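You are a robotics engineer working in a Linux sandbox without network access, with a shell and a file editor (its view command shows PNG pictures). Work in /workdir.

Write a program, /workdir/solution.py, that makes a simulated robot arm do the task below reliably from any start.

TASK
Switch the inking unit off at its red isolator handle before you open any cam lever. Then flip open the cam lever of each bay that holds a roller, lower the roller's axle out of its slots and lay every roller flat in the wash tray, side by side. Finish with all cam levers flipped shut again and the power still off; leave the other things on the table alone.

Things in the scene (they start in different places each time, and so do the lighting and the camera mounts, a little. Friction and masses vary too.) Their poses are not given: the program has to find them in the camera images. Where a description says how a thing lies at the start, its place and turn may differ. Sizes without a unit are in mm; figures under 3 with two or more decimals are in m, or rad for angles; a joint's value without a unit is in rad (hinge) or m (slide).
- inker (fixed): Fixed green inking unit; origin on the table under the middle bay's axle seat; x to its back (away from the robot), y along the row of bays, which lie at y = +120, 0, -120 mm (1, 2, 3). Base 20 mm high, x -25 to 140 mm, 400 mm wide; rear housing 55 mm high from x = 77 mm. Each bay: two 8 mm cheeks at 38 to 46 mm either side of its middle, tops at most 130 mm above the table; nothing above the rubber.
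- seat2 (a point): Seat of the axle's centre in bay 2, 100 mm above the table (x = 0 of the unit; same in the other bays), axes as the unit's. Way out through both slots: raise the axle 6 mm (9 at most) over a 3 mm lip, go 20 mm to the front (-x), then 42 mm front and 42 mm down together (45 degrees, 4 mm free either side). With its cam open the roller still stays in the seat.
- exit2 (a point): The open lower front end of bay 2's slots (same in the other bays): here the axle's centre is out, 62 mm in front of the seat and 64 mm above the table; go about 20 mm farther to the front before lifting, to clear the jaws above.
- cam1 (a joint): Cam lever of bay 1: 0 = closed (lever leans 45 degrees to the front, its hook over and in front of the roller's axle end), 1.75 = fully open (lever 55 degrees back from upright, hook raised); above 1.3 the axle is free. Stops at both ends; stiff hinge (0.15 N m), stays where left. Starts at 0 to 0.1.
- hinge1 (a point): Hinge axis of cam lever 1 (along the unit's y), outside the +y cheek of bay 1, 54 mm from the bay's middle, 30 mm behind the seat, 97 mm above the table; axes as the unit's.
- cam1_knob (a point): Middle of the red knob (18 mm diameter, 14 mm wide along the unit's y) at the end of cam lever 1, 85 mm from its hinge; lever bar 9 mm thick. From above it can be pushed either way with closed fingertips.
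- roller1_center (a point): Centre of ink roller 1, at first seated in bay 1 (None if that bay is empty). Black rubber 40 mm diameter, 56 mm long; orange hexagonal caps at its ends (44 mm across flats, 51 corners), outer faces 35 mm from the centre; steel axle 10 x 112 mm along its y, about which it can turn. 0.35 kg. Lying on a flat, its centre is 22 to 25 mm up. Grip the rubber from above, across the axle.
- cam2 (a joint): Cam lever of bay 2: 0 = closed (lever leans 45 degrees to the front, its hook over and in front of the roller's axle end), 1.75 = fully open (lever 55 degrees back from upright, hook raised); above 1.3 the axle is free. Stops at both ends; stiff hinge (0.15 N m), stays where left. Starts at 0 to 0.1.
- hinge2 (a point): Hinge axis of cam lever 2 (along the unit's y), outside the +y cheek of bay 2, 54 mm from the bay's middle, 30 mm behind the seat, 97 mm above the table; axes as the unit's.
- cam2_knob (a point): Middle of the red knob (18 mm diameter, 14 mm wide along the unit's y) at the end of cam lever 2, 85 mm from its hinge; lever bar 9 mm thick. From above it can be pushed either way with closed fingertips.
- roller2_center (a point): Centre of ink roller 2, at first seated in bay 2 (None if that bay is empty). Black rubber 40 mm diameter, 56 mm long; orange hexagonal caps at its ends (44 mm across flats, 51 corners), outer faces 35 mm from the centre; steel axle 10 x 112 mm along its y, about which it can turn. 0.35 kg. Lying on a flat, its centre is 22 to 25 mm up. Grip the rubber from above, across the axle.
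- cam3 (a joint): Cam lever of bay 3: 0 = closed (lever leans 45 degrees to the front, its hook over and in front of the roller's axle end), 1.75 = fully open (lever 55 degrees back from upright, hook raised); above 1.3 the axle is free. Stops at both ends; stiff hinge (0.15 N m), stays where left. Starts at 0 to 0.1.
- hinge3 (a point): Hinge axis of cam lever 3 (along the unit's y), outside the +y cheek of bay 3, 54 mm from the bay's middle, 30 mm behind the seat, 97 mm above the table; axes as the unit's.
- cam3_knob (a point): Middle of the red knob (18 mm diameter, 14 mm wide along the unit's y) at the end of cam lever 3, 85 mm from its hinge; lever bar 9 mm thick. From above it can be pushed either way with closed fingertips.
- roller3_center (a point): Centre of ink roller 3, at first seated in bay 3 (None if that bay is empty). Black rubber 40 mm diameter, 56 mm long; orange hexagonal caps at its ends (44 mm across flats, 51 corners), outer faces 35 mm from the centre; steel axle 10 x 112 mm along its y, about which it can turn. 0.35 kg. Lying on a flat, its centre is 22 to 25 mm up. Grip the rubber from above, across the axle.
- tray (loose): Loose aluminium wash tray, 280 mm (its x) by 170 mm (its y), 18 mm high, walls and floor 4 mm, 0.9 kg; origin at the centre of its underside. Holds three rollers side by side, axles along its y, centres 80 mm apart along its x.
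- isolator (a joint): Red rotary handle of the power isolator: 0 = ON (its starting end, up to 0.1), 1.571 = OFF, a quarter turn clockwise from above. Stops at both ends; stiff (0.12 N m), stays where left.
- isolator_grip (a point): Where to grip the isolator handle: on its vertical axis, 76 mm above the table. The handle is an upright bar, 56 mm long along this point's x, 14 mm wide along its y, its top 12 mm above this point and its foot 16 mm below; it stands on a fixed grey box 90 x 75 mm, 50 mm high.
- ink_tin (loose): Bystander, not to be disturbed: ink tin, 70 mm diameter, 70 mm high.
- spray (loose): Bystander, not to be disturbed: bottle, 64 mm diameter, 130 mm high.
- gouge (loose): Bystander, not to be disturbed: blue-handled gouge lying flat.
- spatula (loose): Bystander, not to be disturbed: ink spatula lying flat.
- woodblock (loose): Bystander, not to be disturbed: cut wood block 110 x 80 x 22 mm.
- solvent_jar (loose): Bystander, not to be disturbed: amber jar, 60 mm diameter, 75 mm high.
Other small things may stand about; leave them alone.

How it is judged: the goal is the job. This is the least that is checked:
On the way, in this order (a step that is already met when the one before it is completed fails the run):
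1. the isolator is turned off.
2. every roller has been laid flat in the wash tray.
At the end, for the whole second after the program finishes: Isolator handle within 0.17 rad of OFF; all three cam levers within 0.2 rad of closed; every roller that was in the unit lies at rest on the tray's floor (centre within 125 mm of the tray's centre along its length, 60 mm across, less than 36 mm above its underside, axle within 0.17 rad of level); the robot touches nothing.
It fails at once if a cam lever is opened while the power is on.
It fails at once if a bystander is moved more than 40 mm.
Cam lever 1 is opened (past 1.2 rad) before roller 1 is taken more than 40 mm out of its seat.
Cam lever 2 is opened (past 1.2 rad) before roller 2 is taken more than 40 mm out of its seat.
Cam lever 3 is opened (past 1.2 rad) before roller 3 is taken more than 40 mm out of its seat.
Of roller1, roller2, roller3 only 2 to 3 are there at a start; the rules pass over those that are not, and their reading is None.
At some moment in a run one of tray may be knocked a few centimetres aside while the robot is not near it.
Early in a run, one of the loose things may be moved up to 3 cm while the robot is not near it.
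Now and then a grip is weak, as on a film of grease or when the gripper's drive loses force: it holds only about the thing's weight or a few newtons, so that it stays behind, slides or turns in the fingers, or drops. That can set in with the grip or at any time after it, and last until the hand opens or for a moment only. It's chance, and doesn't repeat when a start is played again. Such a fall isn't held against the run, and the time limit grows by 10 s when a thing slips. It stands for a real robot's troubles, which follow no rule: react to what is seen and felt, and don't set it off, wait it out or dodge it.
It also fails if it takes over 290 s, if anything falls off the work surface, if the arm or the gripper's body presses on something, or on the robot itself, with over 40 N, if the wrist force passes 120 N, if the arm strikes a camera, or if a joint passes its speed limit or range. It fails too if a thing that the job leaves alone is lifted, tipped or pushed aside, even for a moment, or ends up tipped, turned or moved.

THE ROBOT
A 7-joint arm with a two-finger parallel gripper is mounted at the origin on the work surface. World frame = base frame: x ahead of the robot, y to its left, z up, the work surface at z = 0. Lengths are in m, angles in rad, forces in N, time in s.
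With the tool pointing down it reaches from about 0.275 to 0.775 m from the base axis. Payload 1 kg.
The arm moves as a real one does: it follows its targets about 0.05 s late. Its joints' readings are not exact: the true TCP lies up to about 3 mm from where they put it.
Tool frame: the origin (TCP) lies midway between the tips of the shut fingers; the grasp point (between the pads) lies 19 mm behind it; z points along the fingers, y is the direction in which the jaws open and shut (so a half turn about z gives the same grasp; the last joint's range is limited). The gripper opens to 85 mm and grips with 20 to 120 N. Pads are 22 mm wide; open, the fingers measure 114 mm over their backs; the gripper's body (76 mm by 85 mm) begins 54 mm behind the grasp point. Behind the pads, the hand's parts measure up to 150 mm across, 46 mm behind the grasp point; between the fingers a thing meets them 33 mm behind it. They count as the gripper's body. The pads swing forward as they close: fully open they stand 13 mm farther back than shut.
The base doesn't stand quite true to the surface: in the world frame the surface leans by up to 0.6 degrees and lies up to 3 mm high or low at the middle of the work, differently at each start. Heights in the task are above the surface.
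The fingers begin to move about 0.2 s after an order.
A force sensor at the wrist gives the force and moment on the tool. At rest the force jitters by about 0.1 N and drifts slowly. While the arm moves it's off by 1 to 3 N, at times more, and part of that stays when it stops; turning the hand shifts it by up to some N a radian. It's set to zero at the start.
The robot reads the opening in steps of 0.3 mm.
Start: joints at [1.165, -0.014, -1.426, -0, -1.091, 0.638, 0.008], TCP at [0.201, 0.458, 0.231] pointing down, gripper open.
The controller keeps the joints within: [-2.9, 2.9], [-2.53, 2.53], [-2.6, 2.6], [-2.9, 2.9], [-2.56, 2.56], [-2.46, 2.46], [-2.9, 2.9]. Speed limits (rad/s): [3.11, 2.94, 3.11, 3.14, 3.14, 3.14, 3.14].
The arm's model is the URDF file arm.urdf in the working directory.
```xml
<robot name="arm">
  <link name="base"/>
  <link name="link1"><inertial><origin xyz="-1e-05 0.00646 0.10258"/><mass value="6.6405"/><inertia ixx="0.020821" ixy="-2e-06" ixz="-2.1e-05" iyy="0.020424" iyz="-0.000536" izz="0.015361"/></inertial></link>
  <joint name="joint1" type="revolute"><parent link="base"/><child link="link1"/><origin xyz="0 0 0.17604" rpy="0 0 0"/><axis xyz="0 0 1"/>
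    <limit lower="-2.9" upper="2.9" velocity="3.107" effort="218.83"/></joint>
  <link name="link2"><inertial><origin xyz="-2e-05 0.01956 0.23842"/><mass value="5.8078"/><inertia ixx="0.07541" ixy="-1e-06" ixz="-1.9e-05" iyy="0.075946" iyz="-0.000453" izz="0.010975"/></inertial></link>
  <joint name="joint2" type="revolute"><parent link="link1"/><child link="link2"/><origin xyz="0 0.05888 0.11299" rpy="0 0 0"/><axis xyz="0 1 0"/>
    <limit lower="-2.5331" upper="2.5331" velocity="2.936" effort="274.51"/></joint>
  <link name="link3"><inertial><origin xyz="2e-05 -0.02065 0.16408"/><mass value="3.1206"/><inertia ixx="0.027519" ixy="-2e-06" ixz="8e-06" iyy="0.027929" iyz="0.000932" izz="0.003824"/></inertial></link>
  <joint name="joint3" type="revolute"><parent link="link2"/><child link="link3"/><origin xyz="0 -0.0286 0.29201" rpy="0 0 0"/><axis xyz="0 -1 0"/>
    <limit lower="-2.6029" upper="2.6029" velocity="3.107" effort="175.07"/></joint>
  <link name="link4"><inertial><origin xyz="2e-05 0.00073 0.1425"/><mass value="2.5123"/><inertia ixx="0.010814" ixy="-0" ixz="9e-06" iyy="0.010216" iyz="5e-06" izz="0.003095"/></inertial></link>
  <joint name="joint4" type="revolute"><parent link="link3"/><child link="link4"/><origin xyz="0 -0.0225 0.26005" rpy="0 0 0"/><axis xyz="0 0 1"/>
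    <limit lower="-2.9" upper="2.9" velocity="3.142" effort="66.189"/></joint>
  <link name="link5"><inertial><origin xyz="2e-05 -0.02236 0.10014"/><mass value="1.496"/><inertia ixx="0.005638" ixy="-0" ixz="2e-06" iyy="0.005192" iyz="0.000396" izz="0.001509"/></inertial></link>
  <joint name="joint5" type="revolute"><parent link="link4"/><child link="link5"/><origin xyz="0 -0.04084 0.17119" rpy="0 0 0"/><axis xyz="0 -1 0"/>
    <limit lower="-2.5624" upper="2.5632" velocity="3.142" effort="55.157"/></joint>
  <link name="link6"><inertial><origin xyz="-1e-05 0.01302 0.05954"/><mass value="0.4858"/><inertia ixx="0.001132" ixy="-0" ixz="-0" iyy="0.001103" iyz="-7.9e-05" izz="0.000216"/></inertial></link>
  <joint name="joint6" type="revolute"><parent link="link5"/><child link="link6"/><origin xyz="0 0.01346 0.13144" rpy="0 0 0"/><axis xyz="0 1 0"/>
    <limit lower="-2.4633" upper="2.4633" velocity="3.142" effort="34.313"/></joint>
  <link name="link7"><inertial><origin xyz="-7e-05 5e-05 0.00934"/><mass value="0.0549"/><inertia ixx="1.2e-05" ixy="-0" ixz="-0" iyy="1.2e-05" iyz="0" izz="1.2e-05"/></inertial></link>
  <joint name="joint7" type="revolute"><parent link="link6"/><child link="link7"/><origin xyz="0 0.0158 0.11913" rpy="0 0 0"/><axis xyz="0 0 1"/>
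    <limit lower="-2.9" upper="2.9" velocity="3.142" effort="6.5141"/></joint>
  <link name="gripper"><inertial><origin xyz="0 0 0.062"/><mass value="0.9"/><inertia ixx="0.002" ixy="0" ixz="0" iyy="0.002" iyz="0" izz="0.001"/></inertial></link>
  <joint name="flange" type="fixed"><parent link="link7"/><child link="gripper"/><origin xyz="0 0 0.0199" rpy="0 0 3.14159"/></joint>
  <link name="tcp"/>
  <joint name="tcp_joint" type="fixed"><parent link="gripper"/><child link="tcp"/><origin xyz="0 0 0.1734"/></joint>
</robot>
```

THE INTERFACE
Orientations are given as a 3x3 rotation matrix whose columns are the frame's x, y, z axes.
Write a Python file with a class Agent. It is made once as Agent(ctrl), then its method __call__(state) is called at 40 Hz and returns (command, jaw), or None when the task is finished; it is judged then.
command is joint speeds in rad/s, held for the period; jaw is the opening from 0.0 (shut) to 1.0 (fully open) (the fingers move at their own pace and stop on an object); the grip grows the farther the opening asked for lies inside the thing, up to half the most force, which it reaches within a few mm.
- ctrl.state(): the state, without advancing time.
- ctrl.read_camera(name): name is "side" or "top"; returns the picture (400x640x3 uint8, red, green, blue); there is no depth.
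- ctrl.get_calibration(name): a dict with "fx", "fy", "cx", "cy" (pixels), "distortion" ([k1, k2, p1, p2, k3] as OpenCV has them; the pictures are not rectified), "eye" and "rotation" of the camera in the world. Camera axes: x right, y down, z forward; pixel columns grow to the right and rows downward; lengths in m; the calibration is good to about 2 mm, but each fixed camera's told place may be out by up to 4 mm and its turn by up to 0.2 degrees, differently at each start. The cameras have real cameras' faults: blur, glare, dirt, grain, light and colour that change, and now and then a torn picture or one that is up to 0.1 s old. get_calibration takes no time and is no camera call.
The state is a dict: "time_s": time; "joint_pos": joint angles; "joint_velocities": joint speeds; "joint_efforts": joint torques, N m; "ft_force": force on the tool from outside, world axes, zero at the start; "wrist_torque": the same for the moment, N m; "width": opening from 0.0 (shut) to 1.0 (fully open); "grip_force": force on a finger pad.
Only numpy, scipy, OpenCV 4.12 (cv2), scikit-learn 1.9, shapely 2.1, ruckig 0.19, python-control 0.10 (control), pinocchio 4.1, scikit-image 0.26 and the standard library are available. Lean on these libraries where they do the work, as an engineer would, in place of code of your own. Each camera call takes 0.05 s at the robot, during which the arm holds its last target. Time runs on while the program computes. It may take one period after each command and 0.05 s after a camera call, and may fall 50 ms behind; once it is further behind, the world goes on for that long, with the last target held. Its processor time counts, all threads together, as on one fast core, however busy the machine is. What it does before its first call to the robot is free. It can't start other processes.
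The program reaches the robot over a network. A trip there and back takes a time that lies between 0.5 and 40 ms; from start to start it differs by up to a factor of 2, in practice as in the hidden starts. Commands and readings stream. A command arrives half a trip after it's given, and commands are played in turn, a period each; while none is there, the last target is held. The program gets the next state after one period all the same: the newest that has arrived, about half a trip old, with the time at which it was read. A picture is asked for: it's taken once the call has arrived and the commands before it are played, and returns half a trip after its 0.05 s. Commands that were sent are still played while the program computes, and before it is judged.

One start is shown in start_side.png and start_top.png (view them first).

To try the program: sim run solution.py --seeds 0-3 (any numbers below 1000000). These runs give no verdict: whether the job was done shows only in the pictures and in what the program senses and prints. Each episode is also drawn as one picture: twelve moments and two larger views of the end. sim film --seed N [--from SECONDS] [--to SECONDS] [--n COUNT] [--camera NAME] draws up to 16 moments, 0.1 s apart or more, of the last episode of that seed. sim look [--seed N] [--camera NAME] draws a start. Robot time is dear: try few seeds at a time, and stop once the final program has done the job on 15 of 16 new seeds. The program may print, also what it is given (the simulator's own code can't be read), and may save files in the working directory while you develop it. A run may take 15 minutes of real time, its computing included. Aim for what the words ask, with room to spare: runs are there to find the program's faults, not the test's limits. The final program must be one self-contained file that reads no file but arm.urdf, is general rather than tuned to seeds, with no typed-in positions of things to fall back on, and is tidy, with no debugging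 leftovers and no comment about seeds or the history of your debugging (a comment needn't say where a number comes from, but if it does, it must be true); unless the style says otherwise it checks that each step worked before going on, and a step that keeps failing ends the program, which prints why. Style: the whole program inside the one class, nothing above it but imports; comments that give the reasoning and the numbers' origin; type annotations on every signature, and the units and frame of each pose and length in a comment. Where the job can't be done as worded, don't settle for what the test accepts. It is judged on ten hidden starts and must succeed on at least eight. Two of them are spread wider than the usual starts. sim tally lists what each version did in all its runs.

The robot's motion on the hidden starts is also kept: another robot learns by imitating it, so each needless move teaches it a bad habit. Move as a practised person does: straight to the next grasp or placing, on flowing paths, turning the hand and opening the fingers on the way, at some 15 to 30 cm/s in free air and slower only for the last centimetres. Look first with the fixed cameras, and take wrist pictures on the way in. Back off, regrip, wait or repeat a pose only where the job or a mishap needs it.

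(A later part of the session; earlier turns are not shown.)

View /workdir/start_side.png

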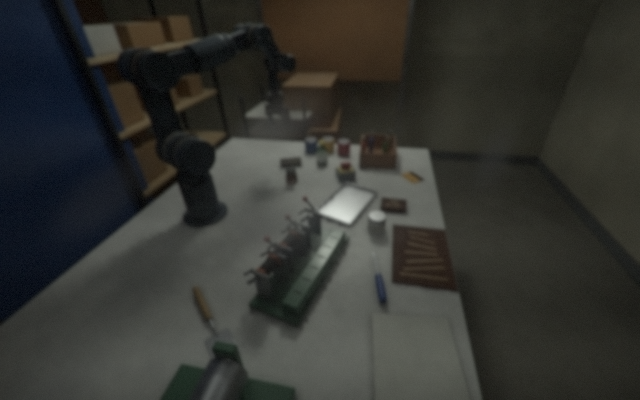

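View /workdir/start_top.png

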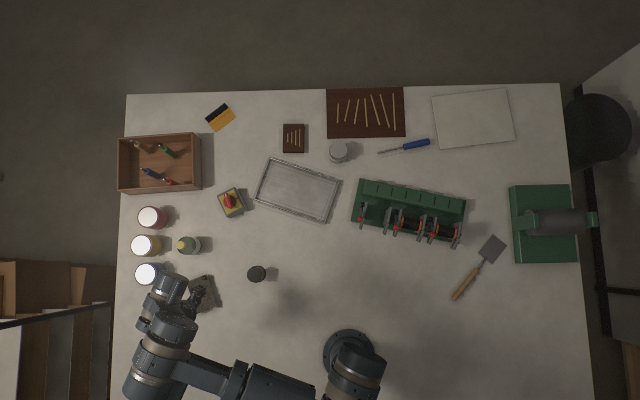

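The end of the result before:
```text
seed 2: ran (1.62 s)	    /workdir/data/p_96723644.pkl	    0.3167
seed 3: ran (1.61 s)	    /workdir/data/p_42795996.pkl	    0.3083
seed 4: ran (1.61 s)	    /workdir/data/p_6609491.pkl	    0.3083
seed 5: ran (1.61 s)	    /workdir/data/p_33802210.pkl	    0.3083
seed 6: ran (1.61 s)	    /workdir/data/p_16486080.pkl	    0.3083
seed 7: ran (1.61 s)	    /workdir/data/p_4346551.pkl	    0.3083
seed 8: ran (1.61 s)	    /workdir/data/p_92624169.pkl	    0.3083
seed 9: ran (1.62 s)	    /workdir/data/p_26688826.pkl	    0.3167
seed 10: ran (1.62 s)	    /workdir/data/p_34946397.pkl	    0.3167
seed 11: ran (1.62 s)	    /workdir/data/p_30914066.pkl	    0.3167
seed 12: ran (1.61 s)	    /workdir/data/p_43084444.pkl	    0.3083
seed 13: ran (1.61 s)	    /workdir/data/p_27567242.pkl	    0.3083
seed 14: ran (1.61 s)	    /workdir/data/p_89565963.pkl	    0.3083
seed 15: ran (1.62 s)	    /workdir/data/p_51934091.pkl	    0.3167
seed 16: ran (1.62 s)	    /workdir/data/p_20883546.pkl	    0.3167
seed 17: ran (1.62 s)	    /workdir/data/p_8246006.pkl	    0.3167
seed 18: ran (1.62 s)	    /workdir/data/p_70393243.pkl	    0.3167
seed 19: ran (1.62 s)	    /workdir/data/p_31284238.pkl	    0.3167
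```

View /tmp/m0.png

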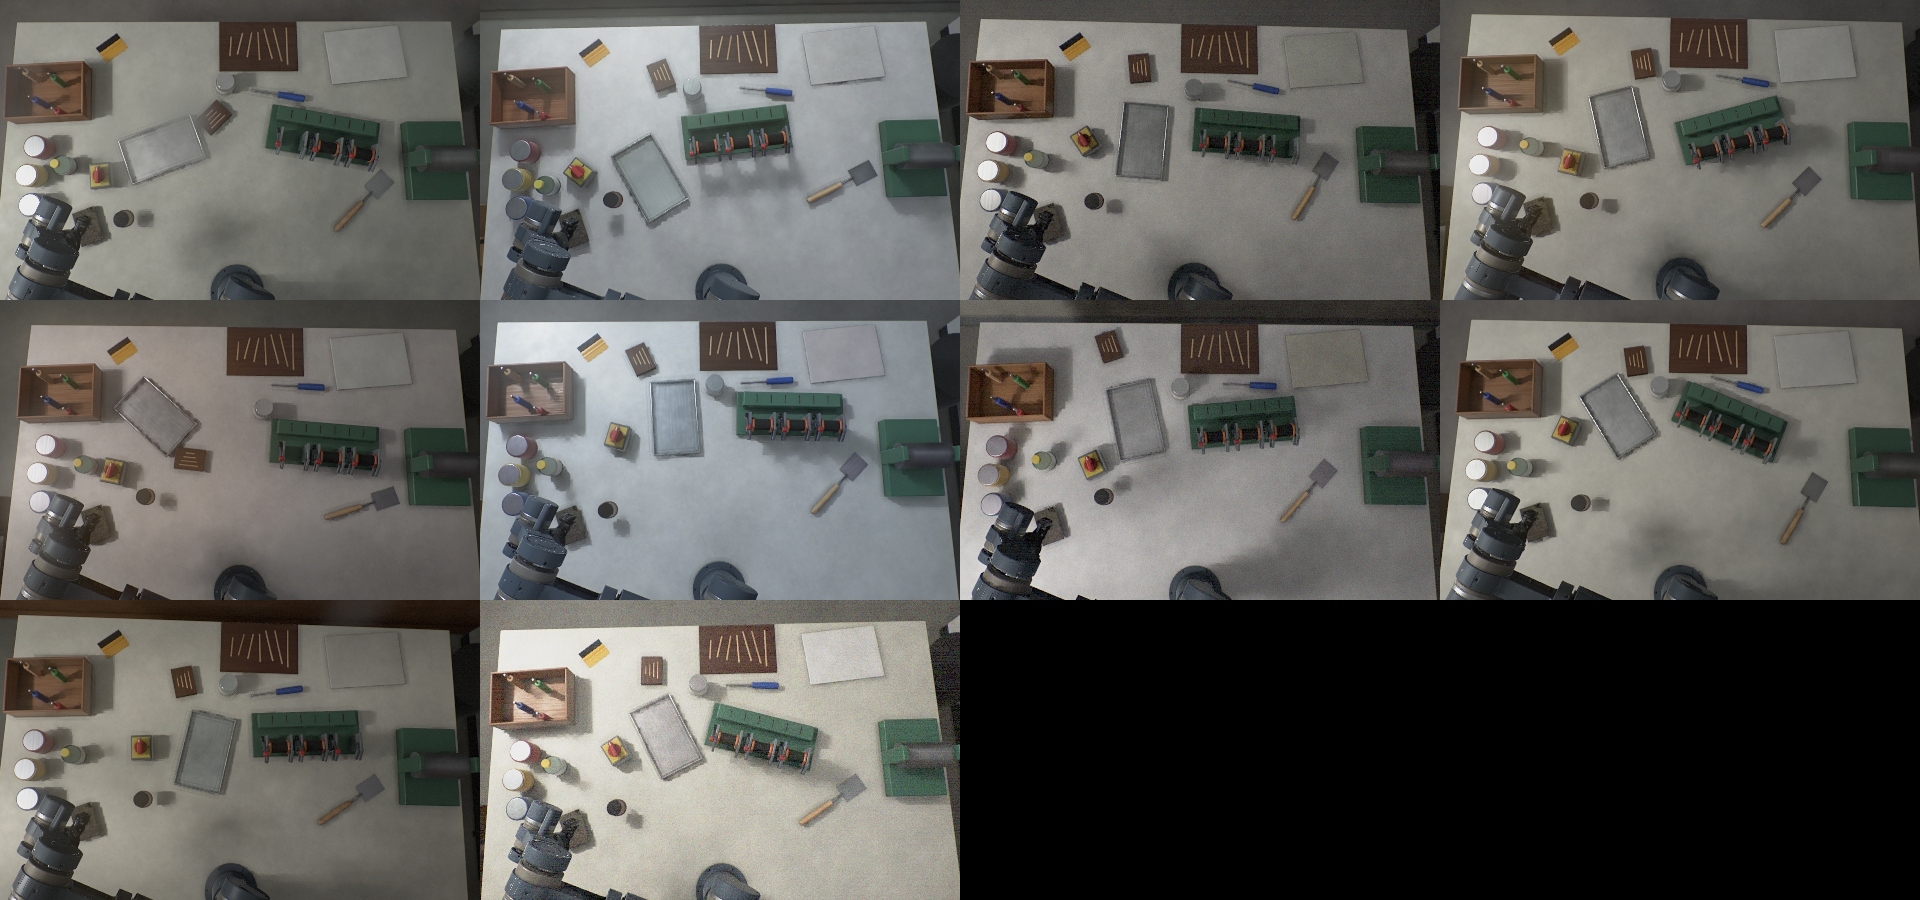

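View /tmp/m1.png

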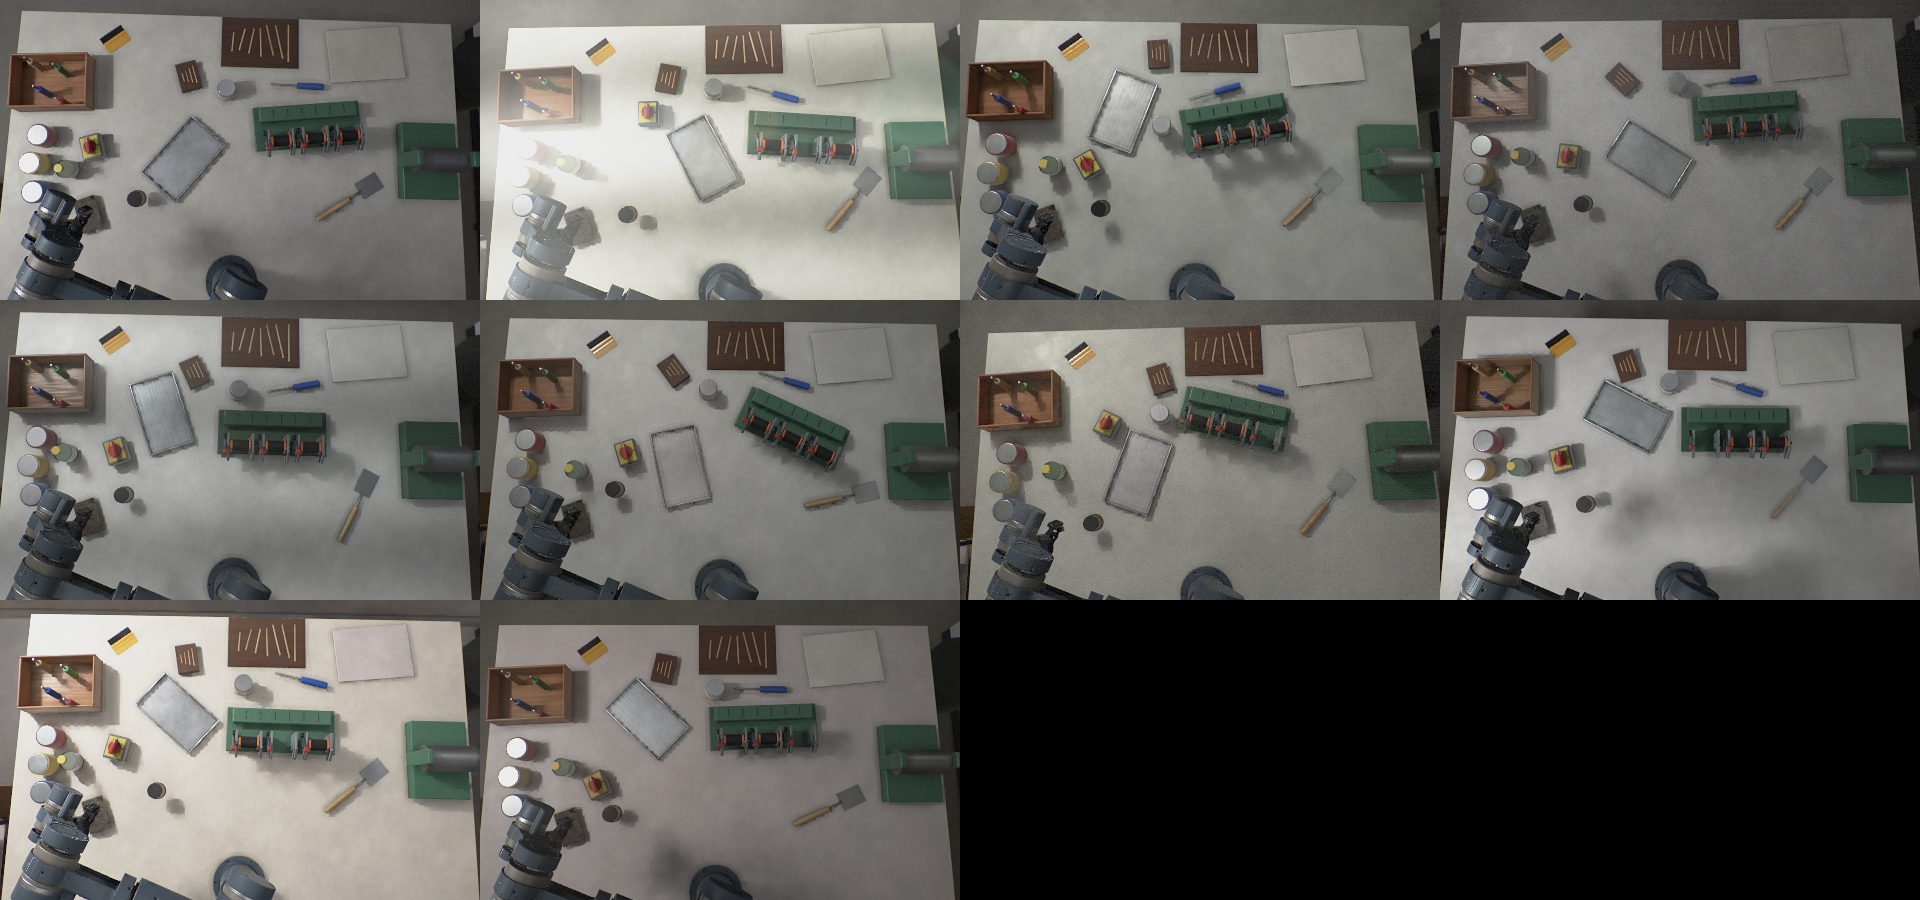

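```bash
cd /workdir; cat > dev/u.py <<'E'
import pickle,cv2,numpy as np
def load(i): return pickle.load(open(f'/workdir/data/s{i}.pkl','rb'))
def proj(cal,P):
    P=np.asarray(P,float); sh=P.shape[:-1]
    c=(P.reshape(-1,3)-cal['eye'])@cal['rotation']; x=c[:,0]/c[:,2]; y=c[:,1]/c[:,2]
    k1,k2,p1,p2,k3=cal['distortion']; r=x*x+y*y; f=1+k1*r+k2*r*r+k3*r**3
    return np.stack([cal['fx']*(x*f+2*p1*x*y+p2*(r+2*x*x))+cal['cx'],cal['fy']*(y*f+p1*(r+2*y*y)+2*p2*x*y)+cal['cy']],-1).reshape(sh+(2,))
def back(cal,uv,z):
    K=np.array([[cal['fx'],0,cal['cx']],[0,cal['fy'],cal['cy']],[0,0,1]])
    n=cv2.undistortPoints(np.array(uv,float).reshape(-1,1,2),K,cal['distortion']).reshape(-1,2)
    d=np.c_[n,np.ones(len(n))]@cal['rotation'].T
    return cal['eye']+d*((z-cal['eye'][2])/d[:,2])[:,None]
def rect(im,cal,c,yaw,z,hx,hy,res):
    a=np.arange(hx,-hx,-res); b=np.arange(hy,-hy,-res); A,B=np.meshgrid(a,b,indexing='ij')
    P=np.stack([c[0]+A*np.cos(yaw)-B*np.sin(yaw),c[1]+A*np.sin(yaw)+B*np.cos(yaw),A*0+z],-1)
    uv=proj(cal,P).astype('f4'); return cv2.remap(im,uv[...,0],uv[...,1],cv2.INTER_CUBIC)
E
cd dev; python - <<'E'
from u import *
out=[]
for i in range(20):
    d=load(i); im=np.mean(d['top'],0).astype('u1'); cal=d['cal']['top']
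    f=im.astype(float); Y=(np.minimum(f[...,0],f[...,1])-f[...,2])/(f.sum(2)+30); R=(f[...,0]-f[...,1])/(f.sum(2)+30)
    sc=cv2.GaussianBlur(np.clip(Y-0.04,0,1),(0,0),6)*cv2.GaussianBlur(np.clip(R-.05,0,1),(0,0),3)
    sc[:160]=0;sc[290:]=0; sc[:,:180]=0; sc[:,290:]=0
    v,u=np.unravel_index(sc.argmax(),sc.shape); p=back(cal,[u,v],.08)[0]; print(i,p.round(3))
    out.append(rect(im,cal,p,0,.08,.08,.08,.0005)[...,::-1])
cv2.imwrite('/tmp/a.png',np.vstack([np.hstack(out[j*5:j*5+5]) for j in range(4)]))
out=[]
for i in [1,3,8,11]:
    d=load(i); im=np.mean(d['top'],0).astype('u1'); cal=d['cal']['top']
    out.append(rect(im,cal,[.53,-.18],0,.1,.17,.3,.0007)[...,::-1])
cv2.imwrite('/tmp/b.png',np.vstack([np.hstack(out[j*2:j*2+2]) for j in range(2)]))
out=[cv2.resize(np.mean(load(i)['side'],0).astype('u1')[150:330,220:420,::-1],None,fx=3,fy=3,interpolation=cv2.INTER_CUBIC) for i in range(6)]
cv2.imwrite('/tmp/c.png',np.vstack([np.hstack(out[j*3:j*3+3]) for j in range(2)]))
E
```

View /tmp/a.png

View /tmp/b.png

View /tmp/c.png

```text
0 [0.396 0.483 0.08 ]
1 [0.419 0.496 0.08 ]
2 [0.517 0.393 0.08 ]
3 [0.415 0.401 0.08 ]
4 [0.409 0.458 0.08 ]
5 [0.53  0.359 0.08 ]
6 [0.435 0.364 0.08 ]
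7 [0.548 0.421 0.08 ]
8 [0.484 0.329 0.08 ]
9 [0.497 0.369 0.08 ]
10 [0.466 0.508 0.08 ]
11 [0.625 0.278 0.08 ]
12 [0.432 0.382 0.08 ]
13 [0.462 0.405 0.08 ]
14 [0.451 0.432 0.08 ]
15 [0.455 0.342 0.08 ]
16 [0.599 0.345 0.08 ]
17 [0.432 0.429 0.08 ]
18 [0.463 0.452 0.08 ]
19 [0.37  0.421 0.08 ]
```

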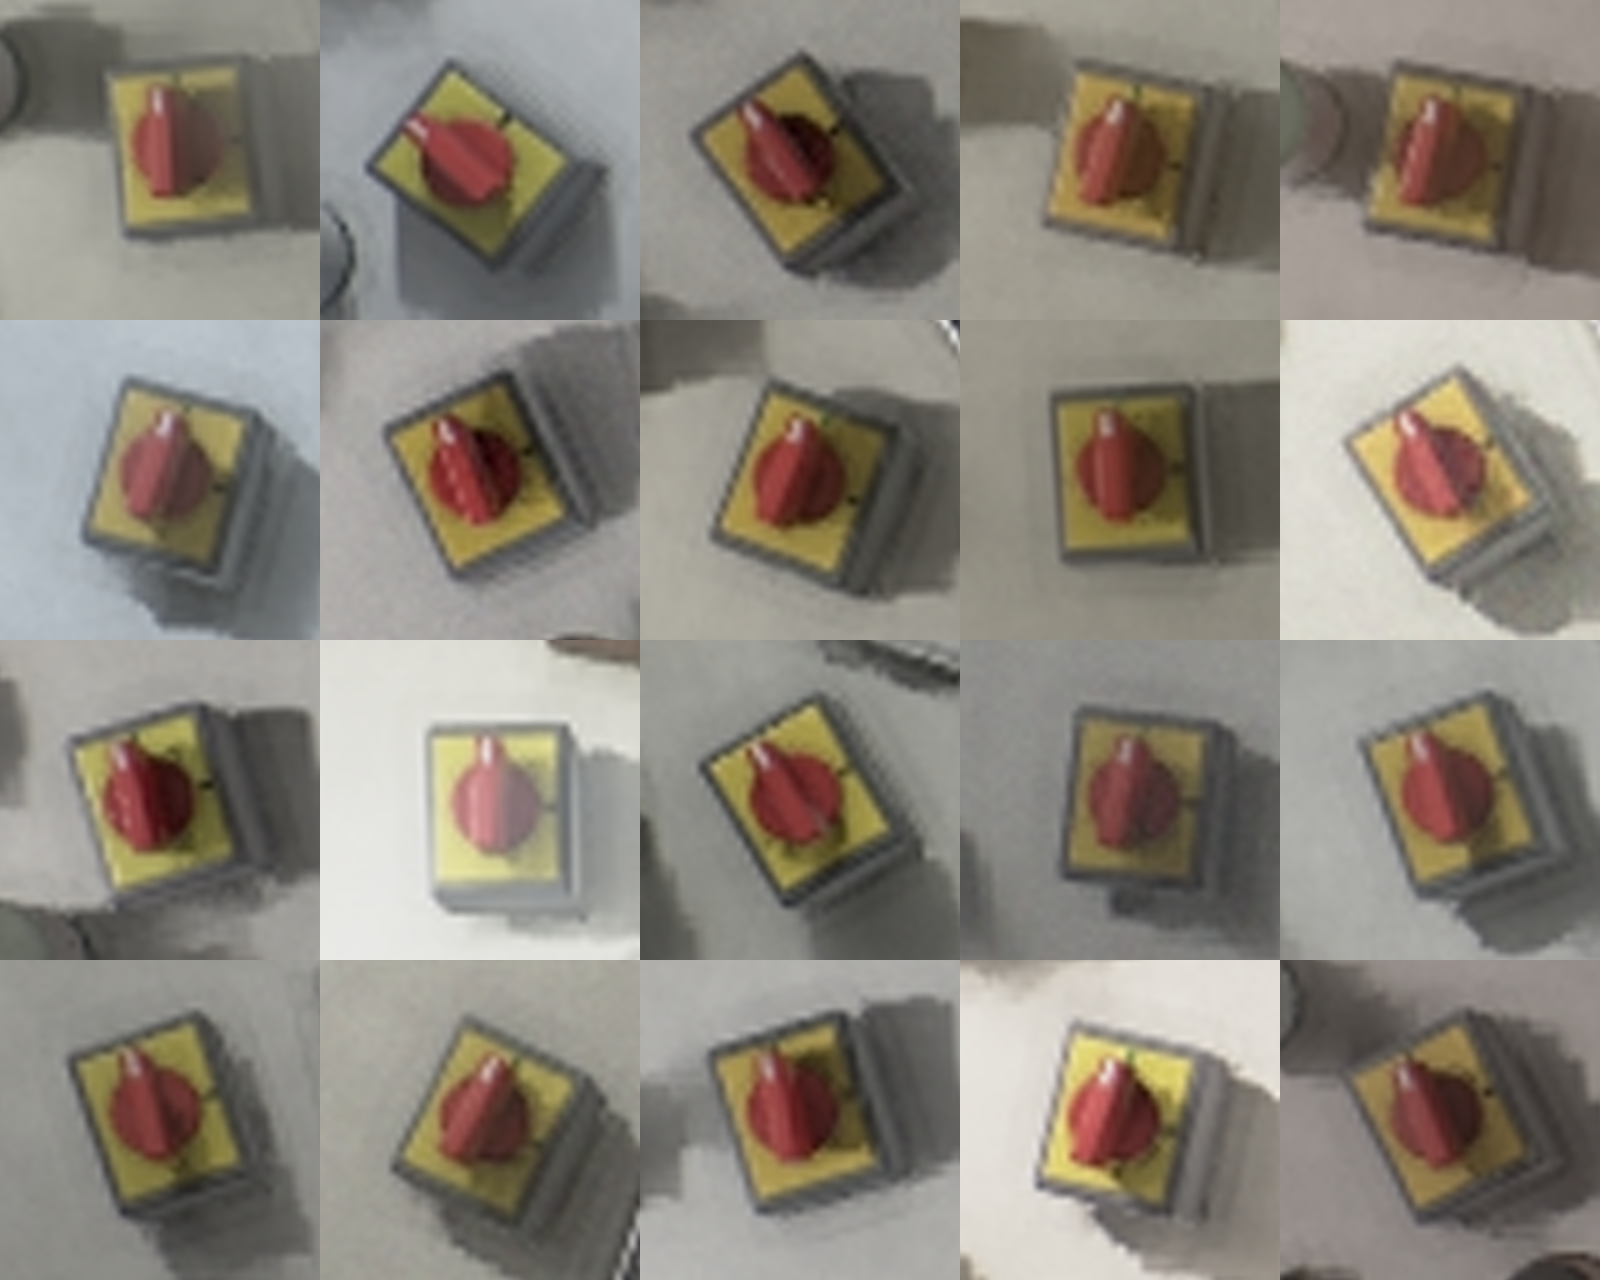

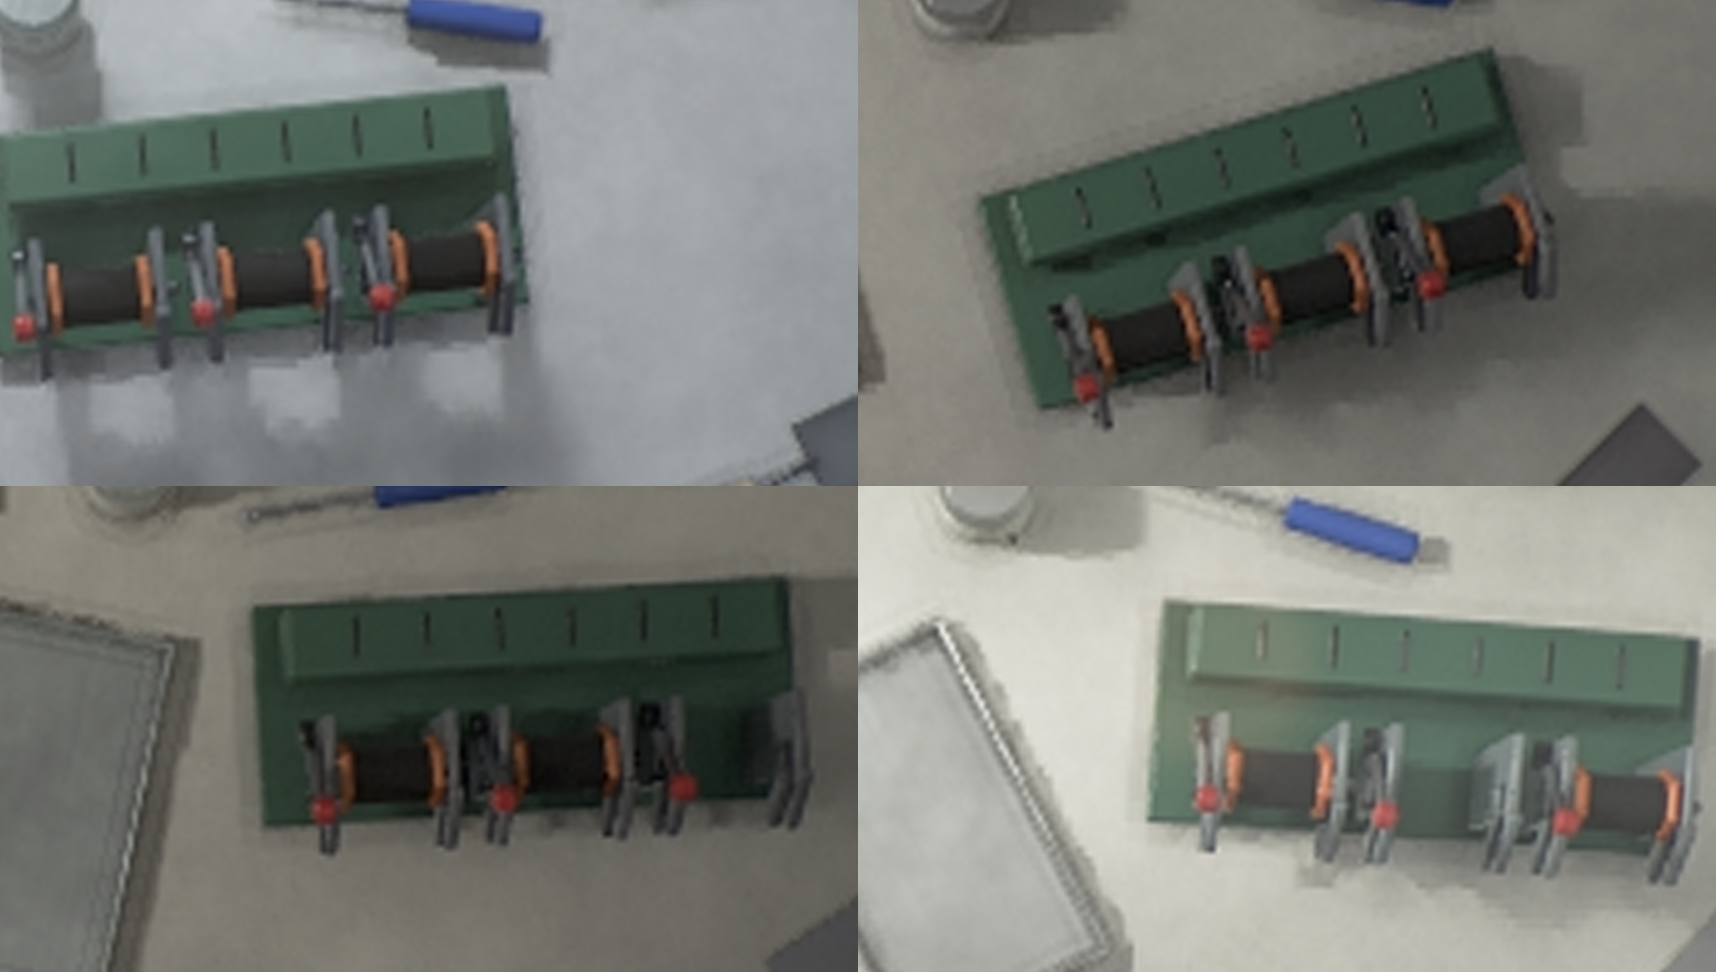

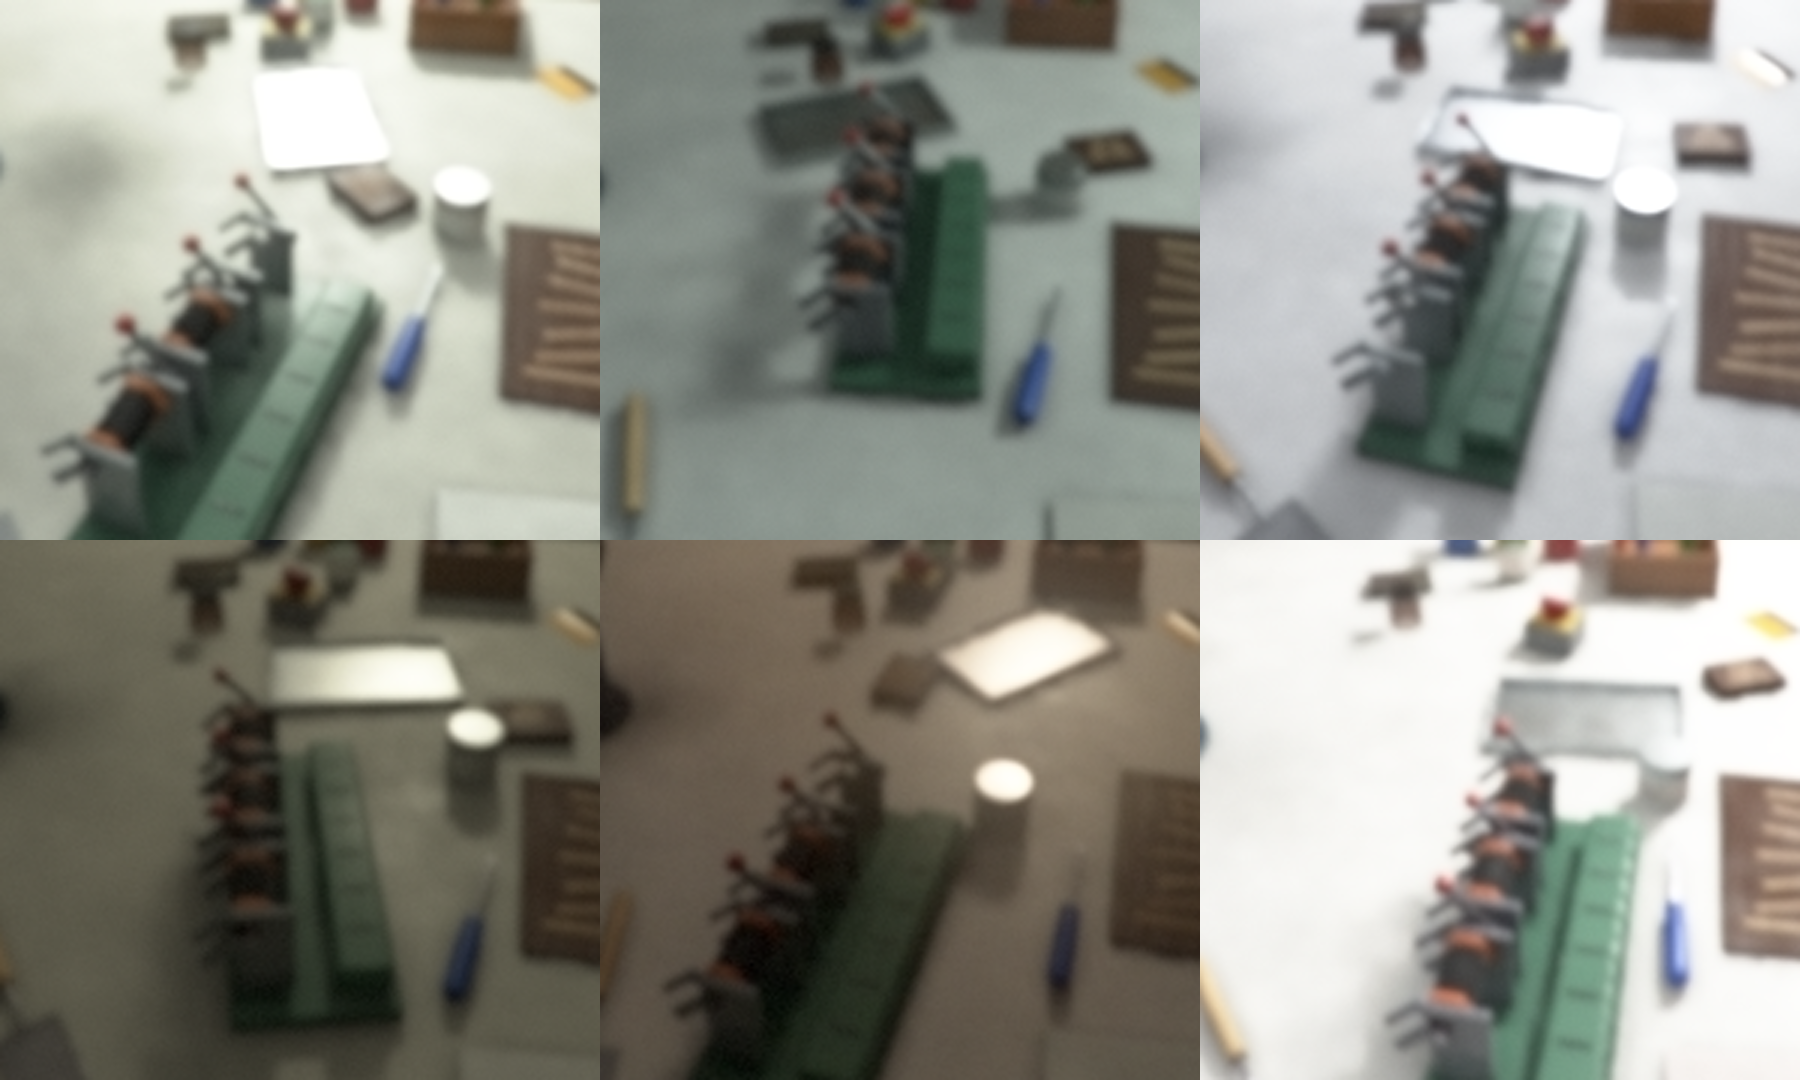

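```bash
cd /workdir/dev; python - <<'E'
from u import *
for i in range(20):
    d=load(i); a=np.array(d['top'],float); m=np.median(a,0)
    print(i,[round(np.abs(x-m).mean(),1) for x in a],[round(np.abs(cv2.GaussianBlur(x-m,(0,0),1.5)).mean((1,2)).max(),1) for x in a], a.mean((1,2,3)).round(1), d['cal']['top']['eye'].round(3))
out=[]
for i in [1,8,11,13,4,9]:
    d=load(i); im=d['top'][0].astype('f4'); im/=np.median(im[120:330,200:480].reshape(-1,3),0)
    s=im.sum(2)+.3; R,G,B=im.transpose(2,0,1)
    o=np.hstack([(R-G)/s*600+128,(G-B)/s*600+128])
    out.append(np.hstack([o[80:330,120:560],o[80:330,760:1200]]))
cv2.imwrite('/tmp/a.png',np.vstack([np.hstack(out[j*2:j*2+2]) for j in range(3)]).clip(0,255))
out=[]
for i in [0,2,3,6,9,11,15,16]:
    d=load(i); im=d['top'][0]; cal=d['cal']['top']
    out.append(rect(im,cal,[.53,.2],0,.018,.25,.24,.001)[...,::-1])
cv2.imwrite('/tmp/b.png',np.vstack([np.hstack(out[j*4:j*4+4]) for j in range(2)]))
E
```

View /tmp/a.png

View /tmp/b.png

```text
0 [np.float64(0.6), np.float64(0.6), np.float64(0.6), np.float64(0.6)] [np.float64(0.2), np.float64(0.2), np.float64(0.2), np.float64(0.2)] [88.1 88.1 88.1 88.1] [0.318 0.044 1.407]
1 [np.float64(0.6), np.float64(0.6), np.float64(0.6), np.float64(0.6)] [np.float64(0.2), np.float64(0.2), np.float64(0.2), np.float64(0.2)] [101.9 101.9 101.9 101.9] [0.315 0.062 1.429]
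2 [np.float64(2.3), np.float64(2.7), np.float64(2.8), np.float64(2.4)] [np.float64(1.5), np.float64(3.0), np.float64(3.0), np.float64(1.8)] [80.8 80.9 80.7 80.8] [0.31  0.07  1.429]
3 [np.float64(0.9), np.float64(0.9), np.float64(0.9), np.float64(0.9)] [np.float64(0.3), np.float64(0.4), np.float64(0.5), np.float64(0.3)] [87.1 87.1 87.1 87.1] [0.312 0.059 1.427]
4 [np.float64(1.1), np.float64(2.6), np.float64(2.8), np.float64(1.1)] [np.float64(2.0), np.float64(5.1), np.float64(5.4), np.float64(1.9)] [80.3 80.7 80.4 80.3] [0.312 0.051 1.436]
5 [np.float64(0.6), np.float64(0.6), np.float64(0.6), np.float64(0.6)] [np.float64(0.2), np.float64(0.2), np.float64(0.2), np.float64(0.2)] [109.8 109.8 109.8 109.8] [0.312 0.062 1.418]
6 [np.float64(2.8), np.float64(3.5), np.float64(3.6), np.float64(2.8)] [np.float64(2.0), np.float64(4.7), np.float64(4.7), np.float64(2.2)] [92.1 91.8 92.  91.9] [0.35  0.045 1.423]
7 [np.float64(0.7), np.float64(0.8), np.float64(0.8), np.float64(0.7)] [np.float64(0.3), np.float64(0.7), np.float64(0.7), np.float64(0.3)] [85.3 85.3 85.4 85.3] [0.294 0.042 1.411]
8 [np.float64(1.5), np.float64(3.8), np.float64(3.5), np.float64(1.5)] [np.float64(2.8), np.float64(7.8), np.float64(7.6), np.float64(2.6)] [72.8 72.6 73.2 72.6] [0.339 0.073 1.422]
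9 [np.float64(4.1), np.float64(4.1), np.float64(4.1), np.float64(4.1)] [np.float64(2.0), np.float64(1.7), np.float64(1.8), np.float64(1.7)] [131.6 131.5 131.4 131.5] [0.321 0.066 1.432]
10 [np.float64(0.9), np.float64(0.9), np.float64(0.9), np.float64(0.9)] [np.float64(0.4), np.float64(0.3), np.float64(0.3), np.float64(0.3)] [91.4 91.4 91.4 91.4] [0.348 0.048 1.44 ]
11 [np.float64(4.9), np.float64(14.4), np.float64(13.9), np.float64(4.8)] [np.float64(10.9), np.float64(29.6), np.float64(31.7), np.float64(10.8)] [146.  145.4 143.8 146.4] [0.305 0.059 1.433]
12 [np.float64(0.9), np.float64(0.9), np.float64(0.9), np.float64(0.9)] [np.float64(0.4), np.float64(0.4), np.float64(0.3), np.float64(0.3)] [98.2 98.2 98.2 98.2] [0.313 0.075 1.42 ]
13 [np.float64(2.4), np.float64(2.4), np.float64(2.4), np.float64(2.4)] [np.float64(1.0), np.float64(1.3), np.float64(0.9), np.float64(1.4)] [78.9 79.  79.  78.9] [0.345 0.055 1.433]
14 [np.float64(3.2), np.float64(8.6), np.float64(9.0), np.float64(3.2)] [np.float64(6.8), np.float64(17.7), np.float64(17.8), np.float64(6.7)] [94.1 95.4 93.7 94.5] [0.327 0.065 1.422]
15 [np.float64(0.8), np.float64(0.8), np.float64(0.8), np.float64(0.8)] [np.float64(0.3), np.float64(0.3), np.float64(0.3), np.float64(0.3)] [84.9 84.9 84.9 84.9] [0.306 0.056 1.428]
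16 [np.float64(2.4), np.float64(2.4), np.float64(2.4), np.float64(2.4)] [np.float64(0.9), np.float64(1.0), np.float64(0.9), np.float64(1.0)] [93.3 93.2 93.2 93.2] [0.317 0.046 1.431]
17 [np.float64(1.1), np.float64(2.6), np.float64(2.4), np.float64(1.1)] [np.float64(1.7), np.float64(5.4), np.float64(4.9), np.float64(1.7)] [91.1 90.9 91.4 91. ] [0.338 0.062 1.418]
18 [np.float64(0.8), np.float64(0.8), np.float64(0.8), np.float64(0.8)] [np.float64(0.3), np.float64(0.3), np.float64(0.3), np.float64(0.3)] [128.9 128.9 128.9 128.9] [0.31  0.043 1.431]
19 [np.float64(0.7), np.float64(0.7), np.float64(0.7), np.float64(0.7)] [np.float64(0.2), np.float64(0.2), np.float64(0.2), np.float64(0.2)] [81.4 81.4 81.4 81.4] [0.327 0.046 1.425]
[ WARN:0@4.550] global loadsave.cpp:1063 imwrite_ Unsupported depth image for selected encoder is fallbacked to CV_8U.
```

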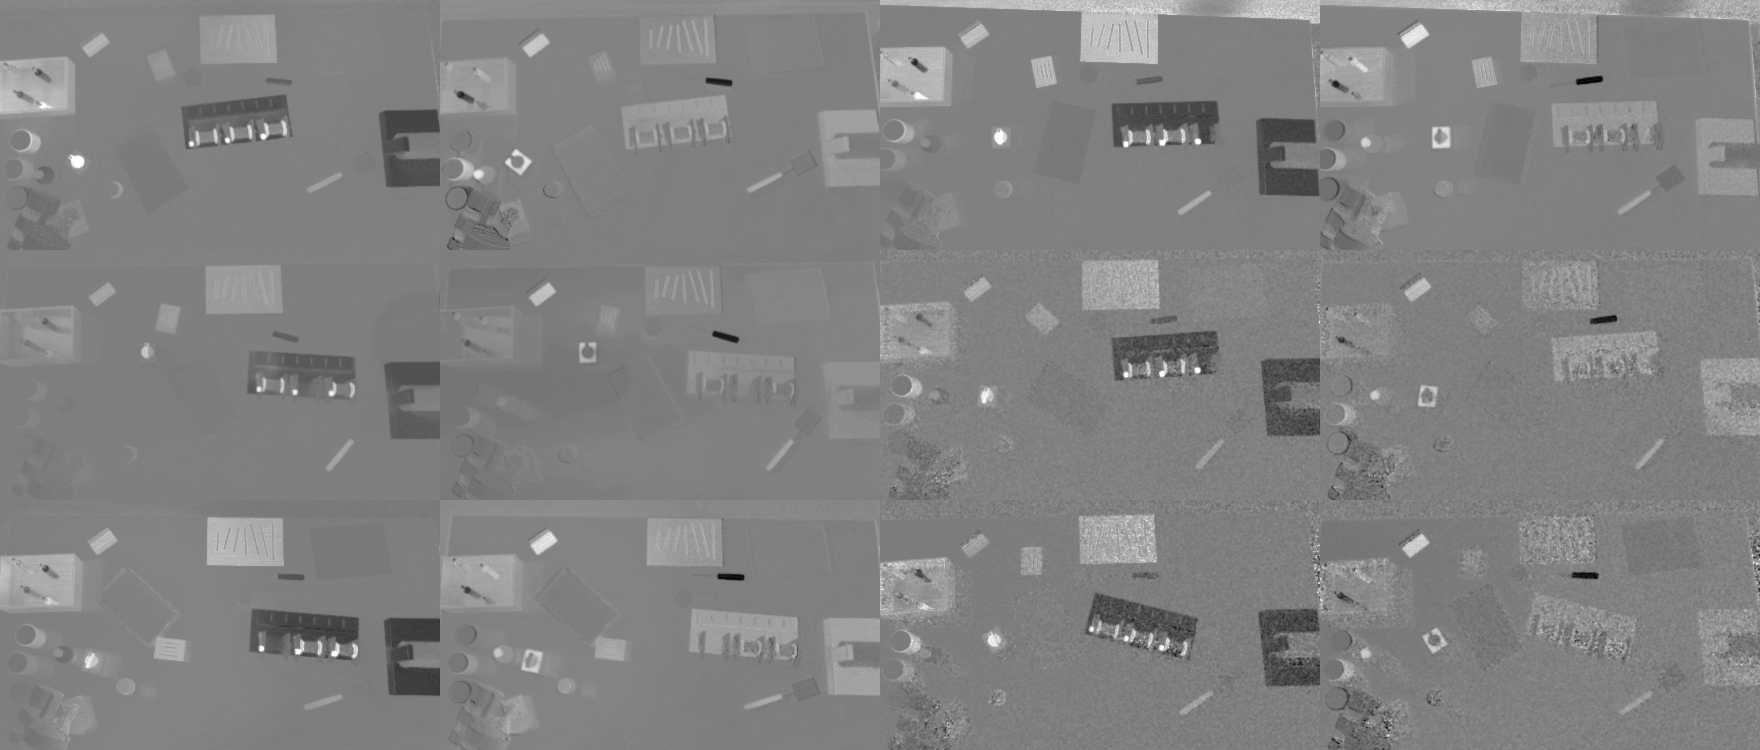

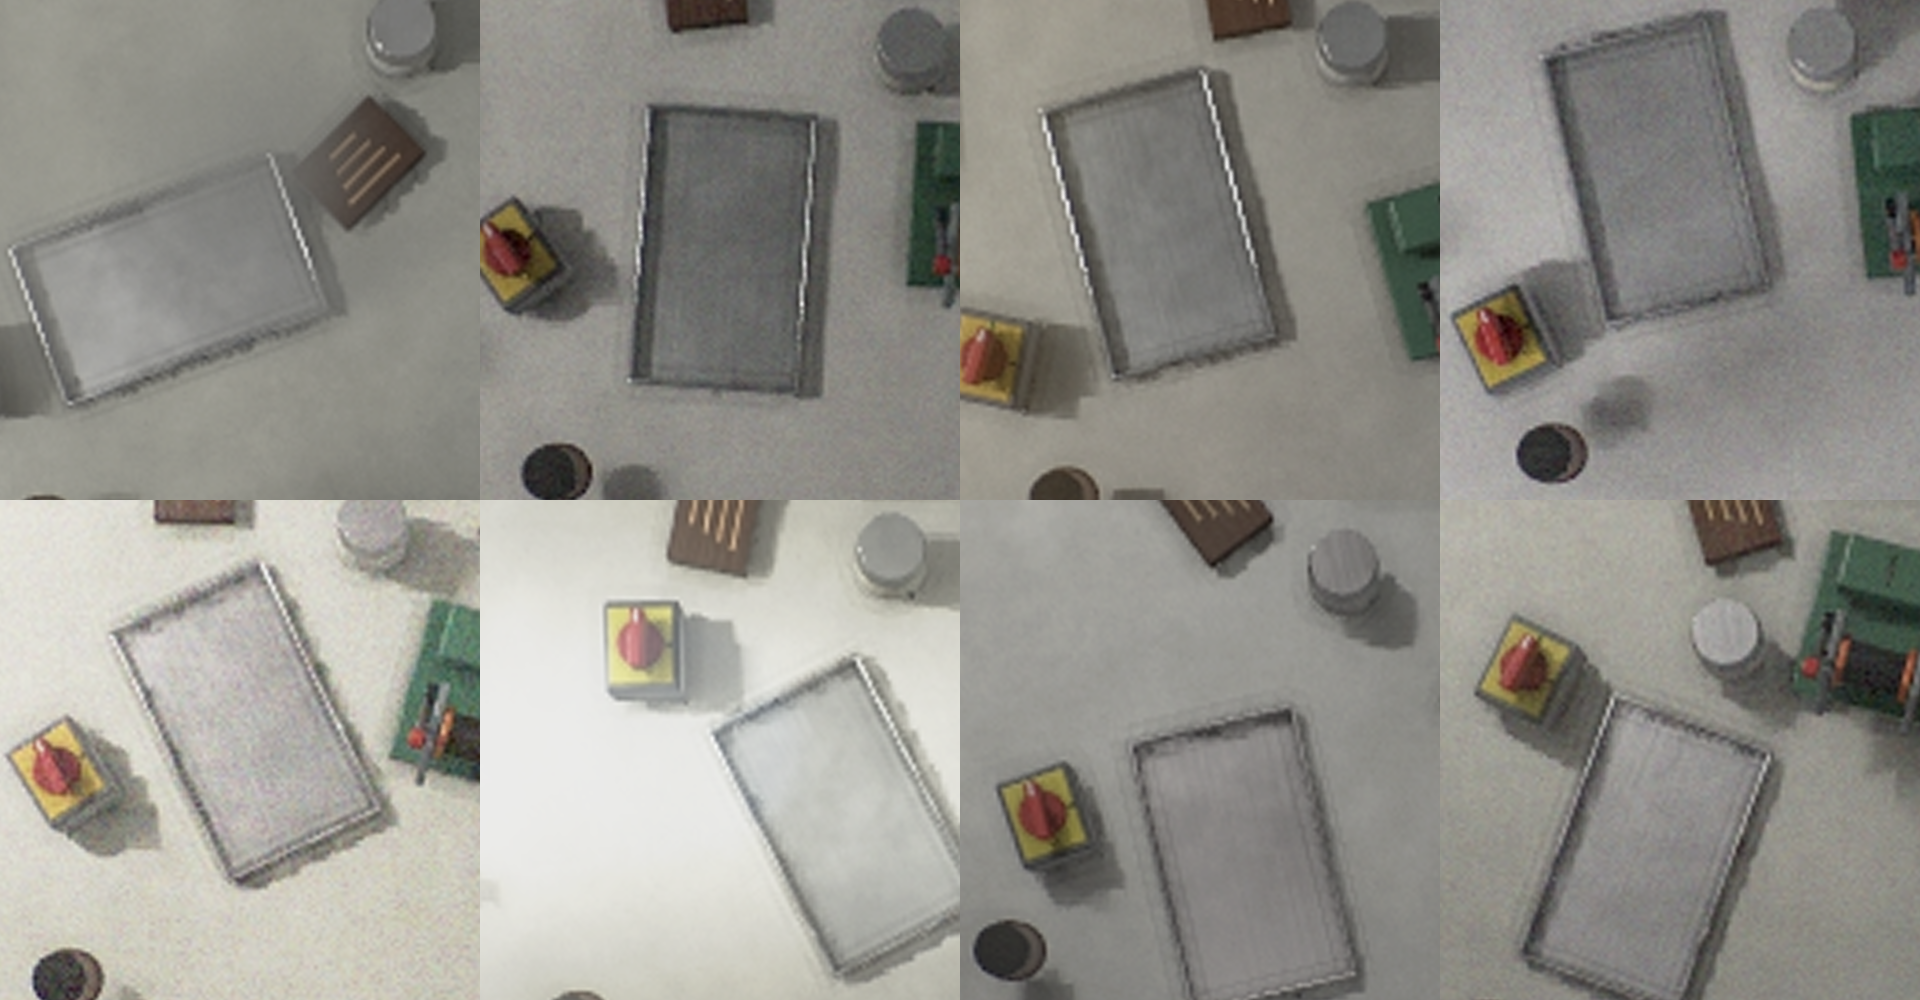

